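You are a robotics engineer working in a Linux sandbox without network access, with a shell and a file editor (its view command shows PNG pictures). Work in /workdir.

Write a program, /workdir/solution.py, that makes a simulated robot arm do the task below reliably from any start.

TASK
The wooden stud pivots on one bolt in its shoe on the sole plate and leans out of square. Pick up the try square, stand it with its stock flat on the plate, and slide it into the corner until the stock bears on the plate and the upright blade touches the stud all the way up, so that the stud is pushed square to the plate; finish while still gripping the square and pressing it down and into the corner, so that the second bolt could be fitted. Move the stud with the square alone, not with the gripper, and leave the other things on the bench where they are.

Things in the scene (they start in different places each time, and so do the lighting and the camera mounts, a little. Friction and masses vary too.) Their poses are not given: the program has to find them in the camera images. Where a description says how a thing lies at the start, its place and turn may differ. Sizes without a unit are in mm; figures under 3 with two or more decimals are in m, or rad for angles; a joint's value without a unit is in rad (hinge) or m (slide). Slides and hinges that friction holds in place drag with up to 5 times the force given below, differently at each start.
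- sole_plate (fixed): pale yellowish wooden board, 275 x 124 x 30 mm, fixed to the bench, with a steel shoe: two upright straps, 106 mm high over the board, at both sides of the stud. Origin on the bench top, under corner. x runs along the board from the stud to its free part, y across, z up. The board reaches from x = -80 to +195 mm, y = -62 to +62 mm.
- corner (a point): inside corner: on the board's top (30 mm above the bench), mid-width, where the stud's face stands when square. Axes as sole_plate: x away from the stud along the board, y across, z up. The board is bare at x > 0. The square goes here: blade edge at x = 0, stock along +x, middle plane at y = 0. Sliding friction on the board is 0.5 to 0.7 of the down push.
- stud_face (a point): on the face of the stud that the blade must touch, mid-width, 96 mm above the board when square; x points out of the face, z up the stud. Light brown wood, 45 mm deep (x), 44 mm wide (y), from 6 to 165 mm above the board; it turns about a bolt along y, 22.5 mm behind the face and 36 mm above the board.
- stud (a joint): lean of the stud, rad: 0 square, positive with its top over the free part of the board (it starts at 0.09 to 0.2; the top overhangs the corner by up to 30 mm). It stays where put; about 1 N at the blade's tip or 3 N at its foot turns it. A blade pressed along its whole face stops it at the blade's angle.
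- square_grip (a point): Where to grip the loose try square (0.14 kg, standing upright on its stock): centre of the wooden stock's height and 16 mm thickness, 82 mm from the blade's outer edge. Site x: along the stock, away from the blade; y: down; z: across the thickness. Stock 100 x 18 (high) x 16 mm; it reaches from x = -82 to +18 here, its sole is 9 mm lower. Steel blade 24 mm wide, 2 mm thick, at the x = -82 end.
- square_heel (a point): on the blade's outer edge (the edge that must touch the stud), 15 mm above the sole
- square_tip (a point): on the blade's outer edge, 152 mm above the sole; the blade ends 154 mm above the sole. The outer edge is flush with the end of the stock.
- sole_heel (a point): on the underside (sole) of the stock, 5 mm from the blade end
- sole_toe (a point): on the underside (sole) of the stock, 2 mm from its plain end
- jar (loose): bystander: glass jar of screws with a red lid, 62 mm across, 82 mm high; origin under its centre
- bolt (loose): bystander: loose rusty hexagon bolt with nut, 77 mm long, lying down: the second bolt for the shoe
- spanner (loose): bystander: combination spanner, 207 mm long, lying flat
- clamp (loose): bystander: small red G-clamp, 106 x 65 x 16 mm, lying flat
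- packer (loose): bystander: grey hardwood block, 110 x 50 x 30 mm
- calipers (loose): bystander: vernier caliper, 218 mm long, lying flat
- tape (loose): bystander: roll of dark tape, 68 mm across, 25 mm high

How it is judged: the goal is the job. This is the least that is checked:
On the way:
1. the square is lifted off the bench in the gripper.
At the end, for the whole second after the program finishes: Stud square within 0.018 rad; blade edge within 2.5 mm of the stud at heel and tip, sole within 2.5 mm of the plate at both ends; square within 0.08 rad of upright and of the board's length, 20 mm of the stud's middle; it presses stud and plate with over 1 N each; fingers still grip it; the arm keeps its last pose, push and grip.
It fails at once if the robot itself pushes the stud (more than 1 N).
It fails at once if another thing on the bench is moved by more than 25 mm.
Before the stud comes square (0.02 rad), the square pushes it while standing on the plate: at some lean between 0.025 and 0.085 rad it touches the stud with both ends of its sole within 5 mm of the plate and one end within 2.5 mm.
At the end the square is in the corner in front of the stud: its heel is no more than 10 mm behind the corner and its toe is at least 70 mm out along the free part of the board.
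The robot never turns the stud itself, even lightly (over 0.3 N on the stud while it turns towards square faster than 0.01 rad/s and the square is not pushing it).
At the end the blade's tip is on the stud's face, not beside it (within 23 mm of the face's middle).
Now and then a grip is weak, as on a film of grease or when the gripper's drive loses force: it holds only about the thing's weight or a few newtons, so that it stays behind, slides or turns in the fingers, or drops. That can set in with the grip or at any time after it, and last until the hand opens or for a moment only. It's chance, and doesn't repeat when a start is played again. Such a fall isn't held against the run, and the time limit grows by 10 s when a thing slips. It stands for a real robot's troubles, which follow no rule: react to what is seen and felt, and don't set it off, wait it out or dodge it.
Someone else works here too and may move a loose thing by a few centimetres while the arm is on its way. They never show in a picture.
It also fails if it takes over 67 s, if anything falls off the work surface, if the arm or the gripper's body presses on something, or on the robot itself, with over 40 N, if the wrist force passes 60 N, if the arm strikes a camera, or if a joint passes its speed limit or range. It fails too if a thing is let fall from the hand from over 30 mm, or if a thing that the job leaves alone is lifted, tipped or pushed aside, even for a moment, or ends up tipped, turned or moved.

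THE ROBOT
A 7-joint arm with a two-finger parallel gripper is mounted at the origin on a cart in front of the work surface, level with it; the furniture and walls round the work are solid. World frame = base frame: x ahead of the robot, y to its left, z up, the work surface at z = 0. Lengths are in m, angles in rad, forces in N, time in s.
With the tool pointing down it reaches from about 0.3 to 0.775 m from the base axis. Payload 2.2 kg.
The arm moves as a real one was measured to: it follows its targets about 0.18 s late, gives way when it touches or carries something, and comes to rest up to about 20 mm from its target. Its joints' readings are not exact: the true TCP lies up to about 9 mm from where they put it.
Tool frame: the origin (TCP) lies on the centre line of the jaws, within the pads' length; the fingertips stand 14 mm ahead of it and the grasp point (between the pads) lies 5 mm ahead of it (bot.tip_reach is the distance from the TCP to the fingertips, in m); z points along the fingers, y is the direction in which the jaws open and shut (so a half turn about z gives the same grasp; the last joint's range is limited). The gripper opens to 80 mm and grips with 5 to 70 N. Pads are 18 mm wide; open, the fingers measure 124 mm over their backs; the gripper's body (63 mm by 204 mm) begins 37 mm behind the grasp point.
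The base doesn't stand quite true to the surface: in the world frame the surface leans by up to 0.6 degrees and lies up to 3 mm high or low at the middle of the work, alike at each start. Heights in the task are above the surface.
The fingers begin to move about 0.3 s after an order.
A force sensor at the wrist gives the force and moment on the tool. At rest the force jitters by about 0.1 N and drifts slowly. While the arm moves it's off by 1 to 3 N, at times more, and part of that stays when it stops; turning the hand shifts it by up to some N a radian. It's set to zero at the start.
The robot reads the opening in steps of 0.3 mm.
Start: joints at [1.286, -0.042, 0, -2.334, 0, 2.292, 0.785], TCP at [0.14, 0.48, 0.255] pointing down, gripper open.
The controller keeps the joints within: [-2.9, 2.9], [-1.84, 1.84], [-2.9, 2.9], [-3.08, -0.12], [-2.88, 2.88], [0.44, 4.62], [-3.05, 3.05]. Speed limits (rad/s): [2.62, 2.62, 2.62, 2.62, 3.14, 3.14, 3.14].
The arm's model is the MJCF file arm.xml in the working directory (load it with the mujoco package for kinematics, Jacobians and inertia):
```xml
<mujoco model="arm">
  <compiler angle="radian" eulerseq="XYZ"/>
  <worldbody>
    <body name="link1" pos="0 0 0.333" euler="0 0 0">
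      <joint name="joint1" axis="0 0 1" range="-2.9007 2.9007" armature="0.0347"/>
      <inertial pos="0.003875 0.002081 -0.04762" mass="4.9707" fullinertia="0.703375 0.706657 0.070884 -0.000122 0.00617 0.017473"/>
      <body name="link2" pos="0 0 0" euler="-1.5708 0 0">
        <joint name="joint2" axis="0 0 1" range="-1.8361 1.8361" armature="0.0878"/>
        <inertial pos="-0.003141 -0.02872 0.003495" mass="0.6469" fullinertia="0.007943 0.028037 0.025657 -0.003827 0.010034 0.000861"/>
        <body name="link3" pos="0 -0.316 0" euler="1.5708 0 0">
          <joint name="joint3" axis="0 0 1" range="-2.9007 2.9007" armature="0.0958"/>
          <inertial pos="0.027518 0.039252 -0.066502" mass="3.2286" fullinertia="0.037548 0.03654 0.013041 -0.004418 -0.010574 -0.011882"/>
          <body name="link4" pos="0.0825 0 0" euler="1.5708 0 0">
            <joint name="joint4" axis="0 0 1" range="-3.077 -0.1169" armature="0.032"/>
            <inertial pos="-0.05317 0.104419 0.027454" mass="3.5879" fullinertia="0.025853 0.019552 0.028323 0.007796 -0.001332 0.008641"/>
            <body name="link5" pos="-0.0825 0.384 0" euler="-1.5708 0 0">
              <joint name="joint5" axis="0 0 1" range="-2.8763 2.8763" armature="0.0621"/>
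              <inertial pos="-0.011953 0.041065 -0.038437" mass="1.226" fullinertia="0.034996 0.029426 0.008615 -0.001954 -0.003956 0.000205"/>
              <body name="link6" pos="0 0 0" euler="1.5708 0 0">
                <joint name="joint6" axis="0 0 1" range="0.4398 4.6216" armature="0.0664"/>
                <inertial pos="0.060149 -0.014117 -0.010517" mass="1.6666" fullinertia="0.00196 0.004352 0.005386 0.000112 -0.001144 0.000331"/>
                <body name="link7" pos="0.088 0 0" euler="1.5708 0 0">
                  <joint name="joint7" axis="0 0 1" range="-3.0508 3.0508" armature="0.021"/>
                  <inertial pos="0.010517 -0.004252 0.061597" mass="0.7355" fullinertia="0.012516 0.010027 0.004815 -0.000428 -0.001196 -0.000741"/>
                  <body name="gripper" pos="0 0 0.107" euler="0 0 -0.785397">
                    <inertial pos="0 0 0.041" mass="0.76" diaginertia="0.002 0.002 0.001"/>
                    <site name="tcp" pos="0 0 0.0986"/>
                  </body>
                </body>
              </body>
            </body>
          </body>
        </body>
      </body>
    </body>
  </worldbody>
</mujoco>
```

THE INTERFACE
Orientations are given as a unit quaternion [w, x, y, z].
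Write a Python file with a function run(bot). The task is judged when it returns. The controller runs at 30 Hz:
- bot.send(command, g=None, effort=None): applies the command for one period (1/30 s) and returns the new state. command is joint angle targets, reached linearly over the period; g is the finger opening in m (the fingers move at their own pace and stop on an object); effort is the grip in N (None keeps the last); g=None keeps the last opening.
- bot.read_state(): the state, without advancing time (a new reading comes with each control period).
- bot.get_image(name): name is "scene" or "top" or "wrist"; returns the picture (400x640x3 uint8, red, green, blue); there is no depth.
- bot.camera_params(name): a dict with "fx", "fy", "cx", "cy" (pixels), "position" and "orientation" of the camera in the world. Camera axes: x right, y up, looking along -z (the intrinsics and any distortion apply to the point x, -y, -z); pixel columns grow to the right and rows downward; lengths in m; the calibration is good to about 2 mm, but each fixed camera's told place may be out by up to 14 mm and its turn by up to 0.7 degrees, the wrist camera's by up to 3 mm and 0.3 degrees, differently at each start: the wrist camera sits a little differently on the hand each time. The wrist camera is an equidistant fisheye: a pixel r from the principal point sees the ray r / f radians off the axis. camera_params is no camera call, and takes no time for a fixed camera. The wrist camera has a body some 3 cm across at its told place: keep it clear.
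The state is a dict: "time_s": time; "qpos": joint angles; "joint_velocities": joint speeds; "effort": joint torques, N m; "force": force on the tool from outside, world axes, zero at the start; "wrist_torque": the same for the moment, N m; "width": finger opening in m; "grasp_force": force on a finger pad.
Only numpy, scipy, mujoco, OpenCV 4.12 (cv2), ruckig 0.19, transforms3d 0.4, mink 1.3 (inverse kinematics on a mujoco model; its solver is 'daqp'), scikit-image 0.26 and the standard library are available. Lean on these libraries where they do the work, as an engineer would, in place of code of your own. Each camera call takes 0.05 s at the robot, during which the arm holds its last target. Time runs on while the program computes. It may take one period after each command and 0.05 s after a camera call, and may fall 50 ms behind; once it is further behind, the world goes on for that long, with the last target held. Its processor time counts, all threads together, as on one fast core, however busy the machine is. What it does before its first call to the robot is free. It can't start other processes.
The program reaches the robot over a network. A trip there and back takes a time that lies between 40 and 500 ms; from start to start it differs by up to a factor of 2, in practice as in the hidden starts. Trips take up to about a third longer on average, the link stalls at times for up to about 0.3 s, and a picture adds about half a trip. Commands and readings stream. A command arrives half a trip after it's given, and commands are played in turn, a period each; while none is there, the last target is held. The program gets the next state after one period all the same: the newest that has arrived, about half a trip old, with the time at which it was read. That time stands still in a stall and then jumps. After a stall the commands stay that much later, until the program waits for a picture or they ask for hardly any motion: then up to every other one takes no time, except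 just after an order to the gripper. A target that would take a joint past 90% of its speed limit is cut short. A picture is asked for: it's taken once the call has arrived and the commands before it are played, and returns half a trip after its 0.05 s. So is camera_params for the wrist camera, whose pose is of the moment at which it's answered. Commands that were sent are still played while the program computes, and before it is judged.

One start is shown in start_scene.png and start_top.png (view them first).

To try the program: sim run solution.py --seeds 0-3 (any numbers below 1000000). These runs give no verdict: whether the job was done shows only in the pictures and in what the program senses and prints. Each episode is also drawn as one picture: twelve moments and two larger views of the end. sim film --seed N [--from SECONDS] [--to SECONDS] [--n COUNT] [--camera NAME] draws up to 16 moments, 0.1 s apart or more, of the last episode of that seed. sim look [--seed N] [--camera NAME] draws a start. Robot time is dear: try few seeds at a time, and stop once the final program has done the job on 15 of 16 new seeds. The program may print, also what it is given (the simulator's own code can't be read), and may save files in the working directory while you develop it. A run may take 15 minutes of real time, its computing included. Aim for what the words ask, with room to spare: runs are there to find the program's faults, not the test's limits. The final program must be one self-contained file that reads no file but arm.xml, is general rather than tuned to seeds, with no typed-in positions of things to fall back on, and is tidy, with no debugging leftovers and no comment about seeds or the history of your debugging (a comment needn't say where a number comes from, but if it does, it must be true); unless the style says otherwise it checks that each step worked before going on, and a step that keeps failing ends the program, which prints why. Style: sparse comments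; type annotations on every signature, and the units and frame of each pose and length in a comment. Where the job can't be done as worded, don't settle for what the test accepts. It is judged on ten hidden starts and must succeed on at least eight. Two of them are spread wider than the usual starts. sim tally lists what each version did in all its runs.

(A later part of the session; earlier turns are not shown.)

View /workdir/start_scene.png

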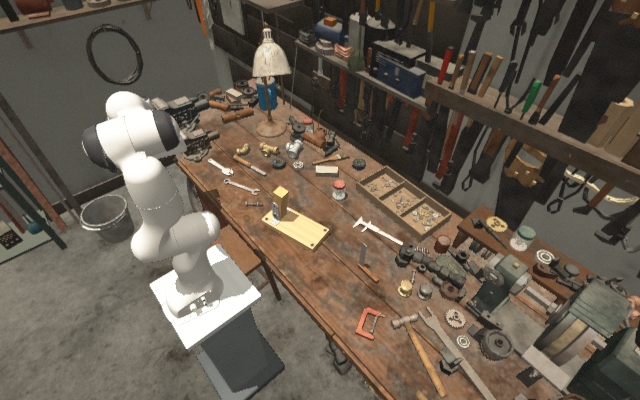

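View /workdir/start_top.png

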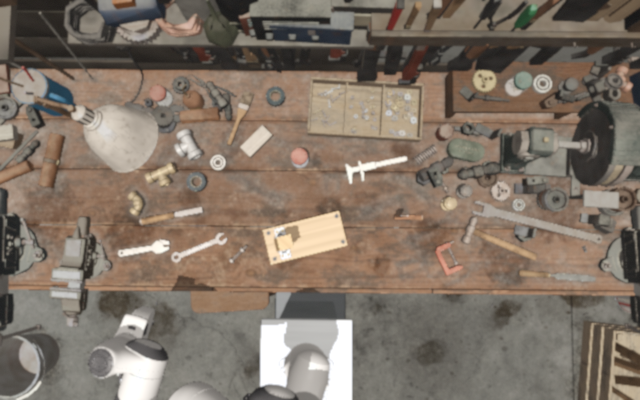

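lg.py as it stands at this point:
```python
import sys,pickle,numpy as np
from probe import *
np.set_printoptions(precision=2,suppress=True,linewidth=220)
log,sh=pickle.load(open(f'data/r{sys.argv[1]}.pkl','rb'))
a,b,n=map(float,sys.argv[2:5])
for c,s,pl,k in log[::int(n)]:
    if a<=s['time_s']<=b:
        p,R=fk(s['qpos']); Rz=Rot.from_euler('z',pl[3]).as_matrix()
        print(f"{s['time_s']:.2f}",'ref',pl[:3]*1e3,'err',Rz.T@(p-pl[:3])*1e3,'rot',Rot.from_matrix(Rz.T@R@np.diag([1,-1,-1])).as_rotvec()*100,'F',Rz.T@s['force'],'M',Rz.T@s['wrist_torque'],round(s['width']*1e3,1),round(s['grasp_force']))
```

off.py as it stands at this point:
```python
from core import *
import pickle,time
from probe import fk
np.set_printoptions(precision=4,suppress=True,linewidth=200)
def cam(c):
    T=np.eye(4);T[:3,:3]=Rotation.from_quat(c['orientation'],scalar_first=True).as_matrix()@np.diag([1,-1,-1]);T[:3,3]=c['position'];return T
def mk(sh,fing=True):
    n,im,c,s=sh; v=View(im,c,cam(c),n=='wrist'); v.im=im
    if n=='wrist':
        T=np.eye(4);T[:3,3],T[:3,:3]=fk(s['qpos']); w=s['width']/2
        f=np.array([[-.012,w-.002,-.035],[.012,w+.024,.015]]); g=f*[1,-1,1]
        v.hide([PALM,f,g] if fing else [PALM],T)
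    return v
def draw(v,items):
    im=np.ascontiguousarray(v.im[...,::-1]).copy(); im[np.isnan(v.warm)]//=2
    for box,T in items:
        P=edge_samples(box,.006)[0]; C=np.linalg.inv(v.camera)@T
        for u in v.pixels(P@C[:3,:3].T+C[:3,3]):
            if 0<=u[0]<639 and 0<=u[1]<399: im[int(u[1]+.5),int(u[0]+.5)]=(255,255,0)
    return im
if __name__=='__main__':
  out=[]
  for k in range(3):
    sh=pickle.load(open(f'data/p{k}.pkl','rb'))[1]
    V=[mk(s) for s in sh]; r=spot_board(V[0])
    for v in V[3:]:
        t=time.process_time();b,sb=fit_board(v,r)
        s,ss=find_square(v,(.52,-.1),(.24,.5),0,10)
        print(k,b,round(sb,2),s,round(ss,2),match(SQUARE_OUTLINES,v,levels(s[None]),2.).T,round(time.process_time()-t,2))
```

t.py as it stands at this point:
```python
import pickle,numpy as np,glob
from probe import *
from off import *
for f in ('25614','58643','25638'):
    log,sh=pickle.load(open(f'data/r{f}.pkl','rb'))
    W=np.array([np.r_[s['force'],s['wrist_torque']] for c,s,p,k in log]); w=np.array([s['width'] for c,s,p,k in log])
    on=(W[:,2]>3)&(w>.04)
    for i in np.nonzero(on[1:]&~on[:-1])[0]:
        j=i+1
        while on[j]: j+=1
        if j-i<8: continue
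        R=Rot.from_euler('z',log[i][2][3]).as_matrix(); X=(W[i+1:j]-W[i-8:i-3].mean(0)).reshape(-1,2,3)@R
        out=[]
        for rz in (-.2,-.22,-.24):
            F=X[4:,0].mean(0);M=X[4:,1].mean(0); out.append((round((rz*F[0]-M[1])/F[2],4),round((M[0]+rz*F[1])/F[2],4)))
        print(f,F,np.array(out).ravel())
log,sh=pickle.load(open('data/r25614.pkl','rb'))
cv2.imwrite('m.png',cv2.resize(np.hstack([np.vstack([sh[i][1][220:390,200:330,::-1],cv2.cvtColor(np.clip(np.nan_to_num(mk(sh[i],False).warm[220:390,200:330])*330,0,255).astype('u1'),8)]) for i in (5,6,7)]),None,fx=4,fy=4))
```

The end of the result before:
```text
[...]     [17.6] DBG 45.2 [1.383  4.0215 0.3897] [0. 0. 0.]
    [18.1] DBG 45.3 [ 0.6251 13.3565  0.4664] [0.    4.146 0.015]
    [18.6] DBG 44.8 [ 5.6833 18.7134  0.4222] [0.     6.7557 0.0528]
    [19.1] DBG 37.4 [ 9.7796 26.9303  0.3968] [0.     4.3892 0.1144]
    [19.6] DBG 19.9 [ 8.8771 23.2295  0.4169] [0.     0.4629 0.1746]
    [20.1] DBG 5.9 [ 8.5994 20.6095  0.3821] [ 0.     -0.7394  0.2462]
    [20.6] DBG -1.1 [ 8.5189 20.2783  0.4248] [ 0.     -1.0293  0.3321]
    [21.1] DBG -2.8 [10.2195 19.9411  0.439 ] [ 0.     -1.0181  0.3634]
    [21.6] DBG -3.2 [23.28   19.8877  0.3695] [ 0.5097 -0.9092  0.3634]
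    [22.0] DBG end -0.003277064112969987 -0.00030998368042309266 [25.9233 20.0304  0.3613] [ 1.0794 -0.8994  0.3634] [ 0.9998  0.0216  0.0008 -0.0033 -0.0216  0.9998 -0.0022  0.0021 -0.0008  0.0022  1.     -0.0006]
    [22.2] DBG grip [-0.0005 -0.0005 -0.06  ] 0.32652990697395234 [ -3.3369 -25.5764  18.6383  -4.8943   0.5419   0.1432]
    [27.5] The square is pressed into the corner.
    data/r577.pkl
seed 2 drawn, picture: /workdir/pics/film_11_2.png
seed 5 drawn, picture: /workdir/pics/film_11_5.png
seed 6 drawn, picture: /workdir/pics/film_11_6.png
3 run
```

```bash
cd /workdir; python lg.py 83312 7.6 9.2 1;  python lg.py 83312 26.5 32.5 6; cat > sv.py <<'E'
from off import *
import sys
out=[]
for f in sys.argv[1:]:
    log,sh=pickle.load(open(f'data/r{f}.pkl','rb')); b=pickle.load(open(f'data/board{f}.pkl','rb'))
    v=mk(sh[-1]); b=fit_board(v,b)[0]
    # rectify onto the blade's plane (board y=0): columns x, rows z
    xs=np.arange(-.06,.11,.0004);zs=np.arange(.18,-.01,-.0004);X,Z=np.meshgrid(xs,zs)
    P=np.dstack([X,X*0,Z])@level(b)[:3,:3].T+b[:3]
    im=v.rectify(v.im.astype('f4'),P); im=np.clip(np.nan_to_num(im)*1.4,0,255).astype('u1')[...,::-1].copy()
    im[::6,150]=(0,255,0); out.append(im)
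while len(out)%4: out.append(out[0]*0)
cv2.imwrite('m.png',np.vstack([np.hstack(out[i:i+4]) for i in range(0,len(out),4)]))
E
python sv.py 83312 7249 577
```

View /workdir/m.png

View /workdir/pics/part_1_0.png

```text
7.60 ref [ 514.95 -416.23  219.96] err [-0.81 -3.74 -1.38] rot [-0.38  0.26  0.07] F [-0.    0.24  0.01] M [-0.02  0.06  0.01] 50.1 0
7.63 ref [ 514.96 -416.22  219.7 ] err [-0.81 -3.74 -1.12] rot [-0.38  0.26  0.07] F [-0.04  0.16  0.04] M [-0.03  0.05  0.  ] 50.1 0
7.67 ref [ 514.96 -416.18  219.02] err [-0.85 -3.75 -0.44] rot [-0.38  0.26  0.06] F [-0.01  0.22 -0.04] M [-0.02  0.06 -0.  ] 50.1 0
7.70 ref [ 514.96 -416.13  217.8 ] err [-0.9  -3.76  0.78] rot [-0.37  0.26  0.04] F [0.13 0.23 0.03] M [-0.02  0.05 -0.  ] 50.1 0
7.72 ref [ 514.96 -416.04  215.9 ] err [-0.99 -3.78  2.68] rot [-0.38  0.26  0.02] F [-0.05  0.11  0.02] M [-0.03  0.05 -0.  ] 50.1 0
7.77 ref [ 514.96 -415.91  213.28] err [-1.11 -3.8   5.28] rot [-0.37  0.25 -0.  ] F [-0.04  0.17 -0.01] M [-0.02  0.06 -0.  ] 50.1 0
7.79 ref [ 514.96 -415.75  209.87] err [-1.26 -3.82  8.62] rot [-0.36  0.25 -0.04] F [0.05 0.22 0.19] M [-0.03  0.06  0.  ] 50.1 0
7.83 ref [ 514.96 -415.56  205.67] err [-1.41 -3.77 12.36] rot [-0.33  0.23 -0.09] F [-0.64 -0.3   0.71] M [-0.07  0.07 -0.01] 50.1 0
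7.87 ref [ 514.96 -415.32  200.7 ] err [-1.51 -3.54 16.32] rot [-0.31  0.23 -0.14] F [-0.36  0.21  0.94] M [-0.05  0.06 -0.01] 50.1 0
7.89 ref [ 514.97 -415.06  194.98] err [-1.61 -3.29 20.77] rot [-0.31  0.23 -0.2 ] F [-0.67 -0.01  1.13] M [-0.05  0.07 -0.  ] 50.1 0
7.93 ref [ 514.97 -414.76  188.57] err [-1.56 -2.73 24.  ] rot [-0.3   0.22 -0.26] F [-0.43  0.29  1.1 ] M [-0.05  0.06 -0.01] 50.1 0
7.96 ref [ 514.97 -414.43  181.56] err [-1.64 -2.41 28.42] rot [-0.3   0.22 -0.33] F [-0.21  0.33  1.39] M [-0.04  0.06 -0.01] 50.1 0
7.99 ref [ 514.98 -414.07  174.02] err [-1.64 -2.   31.67] rot [-0.29  0.22 -0.39] F [0.27 0.71 1.44] M [-0.03  0.06 -0.  ] 50.1 0
8.03 ref [ 514.98 -413.7   166.07] err [-1.53 -1.54 32.95] rot [-0.28  0.21 -0.45] F [0.18 0.41 1.35] M [-0.04  0.06 -0.01] 50.1 0
8.07 ref [ 514.98 -413.31  157.81] err [-1.5  -1.25 34.85] rot [-0.27  0.21 -0.5 ] F [0.12 0.67 1.8 ] M [-0.04  0.06 -0.01] 50.1 0
8.09 ref [ 514.99 -412.92  149.36] err [-1.56 -1.09 37.98] rot [-0.26  0.2  -0.57] F [0.13 0.32 2.04] M [-0.04  0.06 -0.01] 50.1 0
8.13 ref [ 514.99 -412.52  140.85] err [-1.37 -0.81 36.71] rot [-0.24  0.2  -0.59] F [0.08 0.04 1.13] M [-0.03  0.05 -0.01] 50.1 0
8.16 ref [ 514.99 -412.12  132.4 ] err [-1.4  -0.7  38.82] rot [-0.22  0.19 -0.61] F [-0.49 -0.19  1.02] M [-0.04  0.06 -0.01] 50.1 0
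8.19 ref [ 515.   -411.73  124.13] err [-1.29 -0.54 38.22] rot [-0.2   0.18 -0.61] F [-0.37 -0.62  0.82] M [-0.04  0.07 -0.  ] 50.1 0
8.22 ref [ 515.   -411.36  116.17] err [-1.15 -0.4  36.96] rot [-0.18  0.17 -0.6 ] F [-0.46  0.31  0.45] M [-0.04  0.05 -0.01] 50.1 0
8.27 ref [ 515.01 -411.    108.62] err [-0.88 -0.22 32.75] rot [-0.15  0.16 -0.56] F [ 0.    0.41 -0.48] M [-0.04  0.05 -0.01] 50.1 0
8.30 ref [ 515.01 -410.67  101.59] err [-0.72 -0.11 30.37] rot [-0.12  0.15 -0.54] F [ 0.38  0.36 -0.21] M [-0.04  0.06 -0.01] 50.1 0
8.32 ref [ 515.01 -410.37   95.17] err [-0.67 -0.04 29.84] rot [-0.11  0.15 -0.53] F [ 0.05  0.2  -0.37] M [-0.03  0.06 -0.01] 50.1 0
8.36 ref [ 515.01 -410.1    89.43] err [-0.49  0.05 26.57] rot [-0.09  0.14 -0.5 ] F [-0.07  0.53 -0.68] M [-0.03  0.05 -0.01] 50.1 0
8.40 ref [ 515.02 -409.87   84.44] err [-0.19  0.18 20.92] rot [-0.07  0.13 -0.44] F [ 0.11 -0.68 -0.85] M [-0.03  0.07  0.  ] 50.1 0
8.43 ref [ 515.02 -409.67   80.22] err [ 0.03  0.36 17.24] rot [-0.07  0.13 -0.41] F [-0.5  -0.7  -1.29] M [-0.03  0.07 -0.  ] 50.1 0
8.47 ref [ 515.02 -409.51   76.8 ] err [ 0.17  0.68 13.84] rot [-0.13  0.18 -0.28] F [24.99 79.24 89.34] M [ 2.72 -4.2   2.33] 50.1 0
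8.49 ref [ 515.02 -409.39   74.15] err [-0.68  1.17 15.24] rot [-0.46  0.42  0.14] F [-1.61  0.81  0.75] M [-0.01  0.32  0.05] 50.1 0
8.53 ref [ 515.02 -409.32   72.65] err [-1.48  2.16 14.26] rot [-0.32  0.46  0.14] F [-0.68  0.3   0.64] M [0.05 0.15 0.  ] 50.1 0
8.56 ref [ 515.02 -409.28   71.87] err [-1.72  2.37 13.38] rot [-0.25  0.45  0.1 ] F [-0.79  2.08  0.81] M [ 0.28  0.15 -0.  ] 50.1 0
8.60 ref [ 515.02 -409.26   71.54] err [-1.6  2.6 10.5] rot [-0.12  0.39  0.1 ] F [0.01 1.58 0.22] M [ 0.26  0.05 -0.  ] 50.1 0
8.62 ref [ 515.02 -409.26   71.71] err [-1.45  2.7   8.31] rot [-0.06  0.36  0.12] F [-0.26  1.9   0.16] M [ 0.24  0.06 -0.  ] 50.1 0
8.67 ref [ 514.99 -409.26   72.4 ] err [-1.23  2.77  4.44] rot [-0.    0.34  0.15] F [ 0.18  1.49 -0.24] M [ 0.22  0.06 -0.  ] 50.1 0
8.70 ref [ 514.95 -409.26   73.81] err [-1.05  2.76  0.97] rot [0.04 0.32 0.2 ] F [-0.12  1.65 -0.34] M [ 0.23  0.07 -0.  ] 50.1 0
8.73 ref [ 514.88 -409.25   75.9 ] err [-0.9   2.73 -2.62] rot [0.08 0.3  0.26] F [-0.11  1.41 -0.72] M [ 0.24  0.06 -0.01] 50.1 0
8.76 ref [ 514.79 -409.24   78.53] err [-0.81  2.67 -5.98] rot [0.12 0.28 0.31] F [-0.07  1.25 -0.59] M [0.17 0.07 0.  ] 50.1 0
8.80 ref [ 514.69 -409.23   81.42] err [-0.67  2.6  -9.28] rot [0.16 0.26 0.38] F [-0.12  1.28 -1.25] M [ 0.23  0.05 -0.01] 50.1 0
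8.83 ref [ 514.6  -409.22   84.28] err [ -0.63   2.44 -11.82] rot [0.15 0.26 0.44] F [-0.25  2.2  -1.17] M [ 0.4   0.05 -0.  ] 50.1 0
8.86 ref [ 514.51 -409.21   86.8 ] err [ -0.61   2.38 -13.8 ] rot [0.19 0.25 0.48] F [-0.19  1.74 -1.33] M [ 0.29  0.06 -0.  ] 50.1 0
8.89 ref [ 514.45 -409.21   88.76] err [ -0.59   2.33 -14.43] rot [0.22 0.23 0.51] F [-0.08  1.37 -1.3 ] M [0.24 0.06 0.01] 50.1 0
8.93 ref [ 514.41 -409.2    90.  ] err [ -0.59   2.29 -13.03] rot [0.24 0.22 0.54] F [ 0.11  1.39 -1.43] M [0.22 0.07 0.  ] 50.1 0
8.97 ref [ 514.39 -409.2    90.55] err [ -0.59   2.26 -10.85] rot [0.24 0.22 0.53] F [-0.22  1.49 -1.11] M [0.23 0.06 0.01] 50.1 0
9.00 ref [ 514.39 -409.2    90.64] err [-0.58  2.26 -7.95] rot [0.23 0.22 0.44] F [-0.15  1.89 -0.29] M [0.21 0.05 0.  ] 50.1 0
9.03 ref [ 514.39 -409.2    90.64] err [-0.58  2.24 -5.72] rot [0.22 0.22 0.33] F [-0.54  1.39 -0.21] M [ 0.19  0.05 -0.  ] 50.1 0
9.06 ref [ 514.39 -409.2    90.64] err [-0.62  2.17 -3.02] rot [0.17 0.24 0.2 ] F [-0.32  0.54  0.81] M [ 0.1   0.06 -0.01] 50.1 0
9.10 ref [ 514.39 -409.2    90.64] err [-0.73  1.84 -0.41] rot [0.04 0.3  0.1 ] F [-0.21  0.1   1.  ] M [-0.03  0.05  0.  ] 50.1 0
9.12 ref [ 514.39 -409.2    90.64] err [-0.79  1.56  0.64] rot [-0.06  0.35  0.06] F [-0.47 -0.41  0.95] M [-0.04  0.06 -0.  ] 50.1 0
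9.16 ref [ 514.39 -409.2    90.64] err [-0.82  1.28  1.35] rot [-0.15  0.4   0.03] F [-0.49 -0.33  0.53] M [-0.04  0.07 -0.01] 50.1 0
9.19 ref [ 514.39 -409.2    90.64] err [-0.72  1.19  1.46] rot [-0.17  0.41  0.01] F [-0.28 -0.37  0.2 ] M [-0.06  0.07 -0.01] 50.1 0
26.67 ref [543.83 -39.51  58.6 ] err [ 0.74 -0.01  2.17] rot [ 0.24 -0.94  0.27] F [ 0.18 -0.31 -1.47] M [ 0.1  -0.03  0.  ] 15.6 70
26.87 ref [543.83 -39.51  54.2 ] err [0.71 0.25 4.53] rot [ 0.3  -0.91  0.28] F [ 0.18 -0.43 -1.44] M [ 0.11 -0.03  0.01] 15.6 70
27.06 ref [543.83 -39.51  49.8 ] err [0.87 0.12 5.16] rot [ 0.32 -0.89  0.28] F [-0.17 -0.48 -1.48] M [ 0.11 -0.04  0.  ] 15.6 70
27.26 ref [543.83 -39.51  48.34] err [0.71 0.74 5.35] rot [ 0.51 -0.79  0.32] F [ 0.25 -1.61  2.32] M [-0.13 -0.08  0.02] 15.6 70
27.47 ref [543.83 -39.51  48.34] err [0.58 1.24 5.36] rot [ 0.76 -0.68  0.34] F [ 0.4  -1.18  1.71] M [-0.06 -0.07  0.01] 15.6 70
27.66 ref [543.83 -39.51  49.11] err [0.58 1.22 4.56] rot [ 0.75 -0.68  0.34] F [ 0.38 -1.51  2.87] M [-0.13 -0.09  0.01] 15.6 70
27.86 ref [543.83 -39.51  51.7 ] err [0.58 1.22 1.97] rot [ 0.75 -0.68  0.34] F [ 0.33 -1.44  2.82] M [-0.13 -0.09  0.02] 15.6 70
28.07 ref [543.83 -39.51  53.54] err [ 0.71  0.77 -0.13] rot [ 0.62 -0.72  0.34] F [-0.76  2.01  7.79] M [ 0.67  0.15 -0.02] 15.6 70
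28.27 ref [543.83 -39.51  53.66] err [ 0.79  0.53 -0.44] rot [ 0.57 -0.73  0.34] F [-1.4   3.1  12.63] M [ 0.94  0.25 -0.03] 15.6 70
28.46 ref [543.83 -39.51  53.66] err [ 0.81  0.49 -0.49] rot [ 0.56 -0.74  0.34] F [-1.42  3.22 14.75] M [ 0.95  0.26 -0.03] 15.6 70
28.67 ref [543.9  -39.34  53.66] err [ 0.97  0.44 -0.54] rot [ 0.55 -0.74  0.35] F [-0.79  3.26 16.44] M [ 0.95  0.12 -0.03] 15.6 70
28.87 ref [544.28 -38.31  53.66] err [ 1.79  0.35 -0.56] rot [ 0.55 -0.74  0.4 ] F [ 4.87  4.26 17.6 ] M [ 1.14 -1.08 -0.03] 15.6 70
29.07 ref [545.15 -35.96  53.66] err [ 1.92 -0.35 -0.57] rot [ 0.55 -0.74  0.41] F [ 7.07  2.   20.52] M [ 0.62 -1.5  -0.03] 15.6 70
29.26 ref [546.55 -32.2   53.66] err [ 2.53 -0.74 -0.61] rot [ 0.45 -0.78  0.55] F [ 8.24 -0.49 24.51] M [ 0.17 -1.76  0.01] 15.6 70
29.47 ref [548.39 -27.23  53.66] err [ 4.49 -0.53 -0.58] rot [ 0.28 -0.95  0.68] F [ 8.13  0.02 23.46] M [ 0.16 -1.67  0.01] 15.6 70
29.67 ref [550.53 -21.46  53.66] err [ 4.55 -0.34 -0.54] rot [ 0.39 -1.05  0.86] F [ 7.57 -0.41 21.86] M [ 0.19 -1.52  0.01] 15.6 70
29.87 ref [552.78 -15.4   53.66] err [ 3.46 -0.27 -0.5 ] rot [ 0.49 -1.07  1.  ] F [ 7.34 -0.38 20.02] M [ 0.21 -1.42  0.01] 15.6 70
30.07 ref [554.92  -9.62  53.66] err [ 3.33 -0.22 -0.47] rot [ 0.48 -1.15  1.01] F [ 8.13 -0.07 19.51] M [ 0.18 -1.65  0.01] 15.6 70
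30.26 ref [556.76  -4.65  53.66] err [ 5.01 -0.05 -0.45] rot [ 0.41 -1.25  0.92] F [ 8.17 -0.27 19.12] M [ 0.17 -1.61  0.02] 15.6 70
30.47 ref [558.16  -0.89  53.66] err [ 3.36  0.09 -0.43] rot [ 0.46 -1.23  0.89] F [ 8.22 -0.18 18.78] M [ 0.21 -1.57  0.01] 15.6 70
30.63 ref [559.03   1.46  53.66] err [ 1.99  0.13 -0.43] rot [ 0.5  -1.22  0.91] F [ 8.   -0.44 18.74] M [ 0.21 -1.54  0.  ] 15.6 70
30.63 ref [559.41   2.49  53.66] err [ 3.09  0.13 -0.43] rot [ 0.5  -1.22  0.91] F [ 8.   -0.44 18.74] M [ 0.21 -1.54  0.  ] 15.6 70
31.06 ref [559.48   2.66  53.66] err [-0.15  0.19 -0.42] rot [ 0.49 -1.24  0.92] F [ 7.89 -0.17 18.65] M [ 0.19 -1.54  0.01] 15.6 70
31.26 ref [559.48   2.66  53.66] err [-0.18  0.19 -0.41] rot [ 0.49 -1.26  0.91] F [ 8.4  -0.16 18.63] M [ 0.2  -1.65  0.03] 15.6 70
31.46 ref [559.48   2.66  53.66] err [-0.57  0.18 -0.39] rot [ 0.49 -1.26  0.93] F [11.28 -0.14 18.52] M [ 0.22 -2.25  0.02] 15.6 70
31.66 ref [559.48   2.66  53.66] err [-0.87  0.16 -0.34] rot [ 0.51 -1.26  0.96] F [17.22 -0.03 18.76] M [ 0.23 -3.51  0.04] 15.6 70
31.87 ref [559.48   2.66  53.66] err [-1.14  0.14 -0.3 ] rot [ 0.51 -1.26  0.98] F [22.41 -0.06 18.56] M [ 0.24 -4.62  0.05] 15.6 70
32.06 ref [559.48   2.66  53.66] err [-1.24  0.14 -0.29] rot [ 0.5  -1.26  1.  ] F [24.27 -0.13 18.6 ] M [ 0.25 -5.02  0.07] 15.6 70
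32.25 ref [559.48   2.66  53.66] err [-1.28  0.14 -0.28] rot [ 0.5  -1.26  1.  ] F [25.33 -0.09 18.53] M [ 0.25 -5.2   0.07] 15.6 70
```

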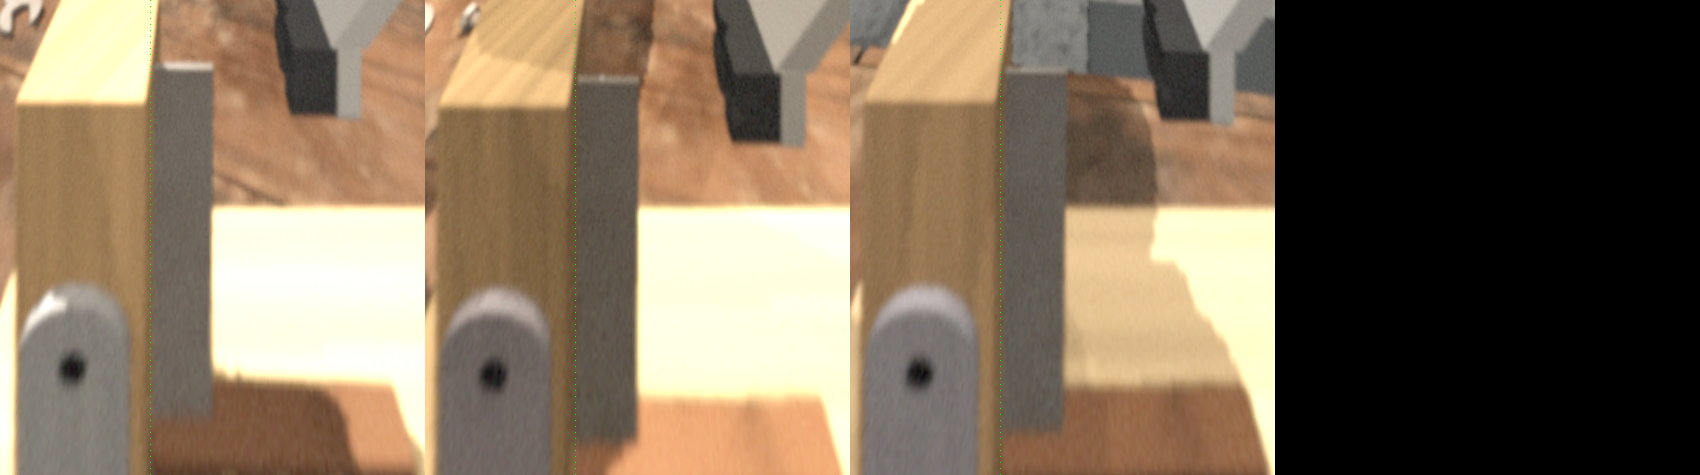

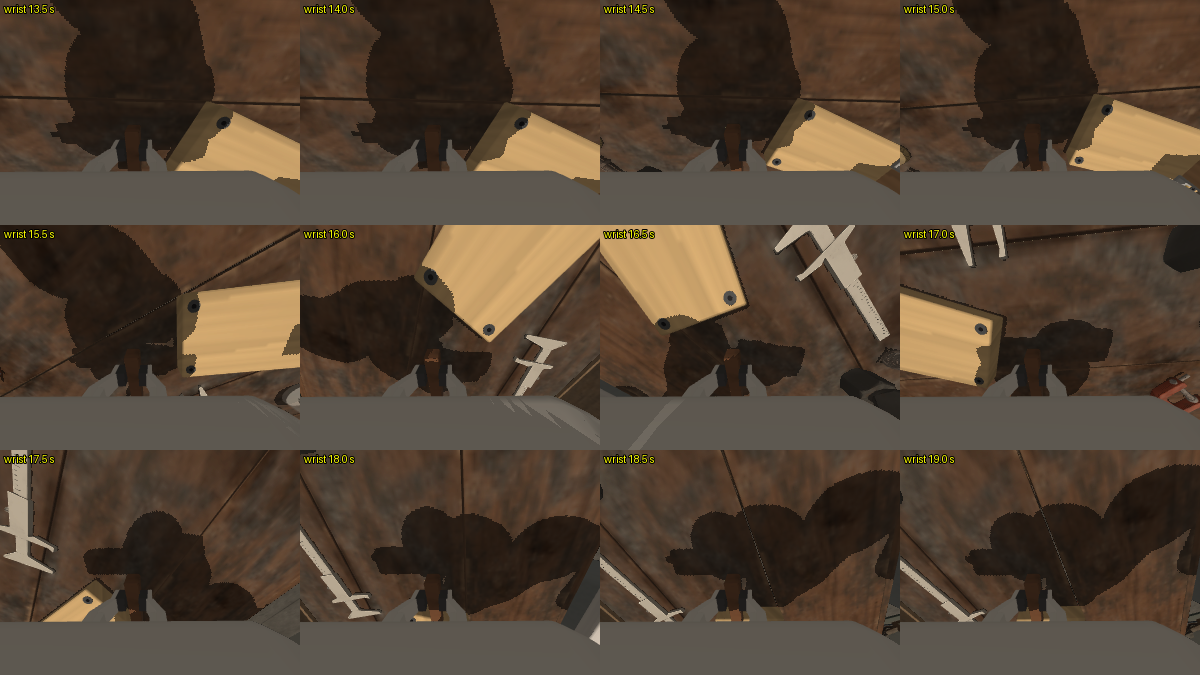

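```bash
cd /workdir; cat > t.py <<'E'
from off import *
log,sh=pickle.load(open('data/r83312.pkl','rb'))
out=[]
for i in (1,2,4,7):
    v=mk(sh[i]); im=draw(v,[(np.array([[-.02,-.02,0],[.02,.02,.135]]),pose((.635,-.435,0)))]); out.append(im)
cv2.imwrite('m.png',cv2.resize(np.vstack([np.hstack(out[:2]),np.hstack(out[2:])]),None,fx=1.5,fy=1.5))
E
python t.py; sim film --seed 2 --from 8.2 --to 8.8 --n 4 --camera top
```

View /workdir/m.png

```text
picture: /workdir/pics/part_2_2.png
```

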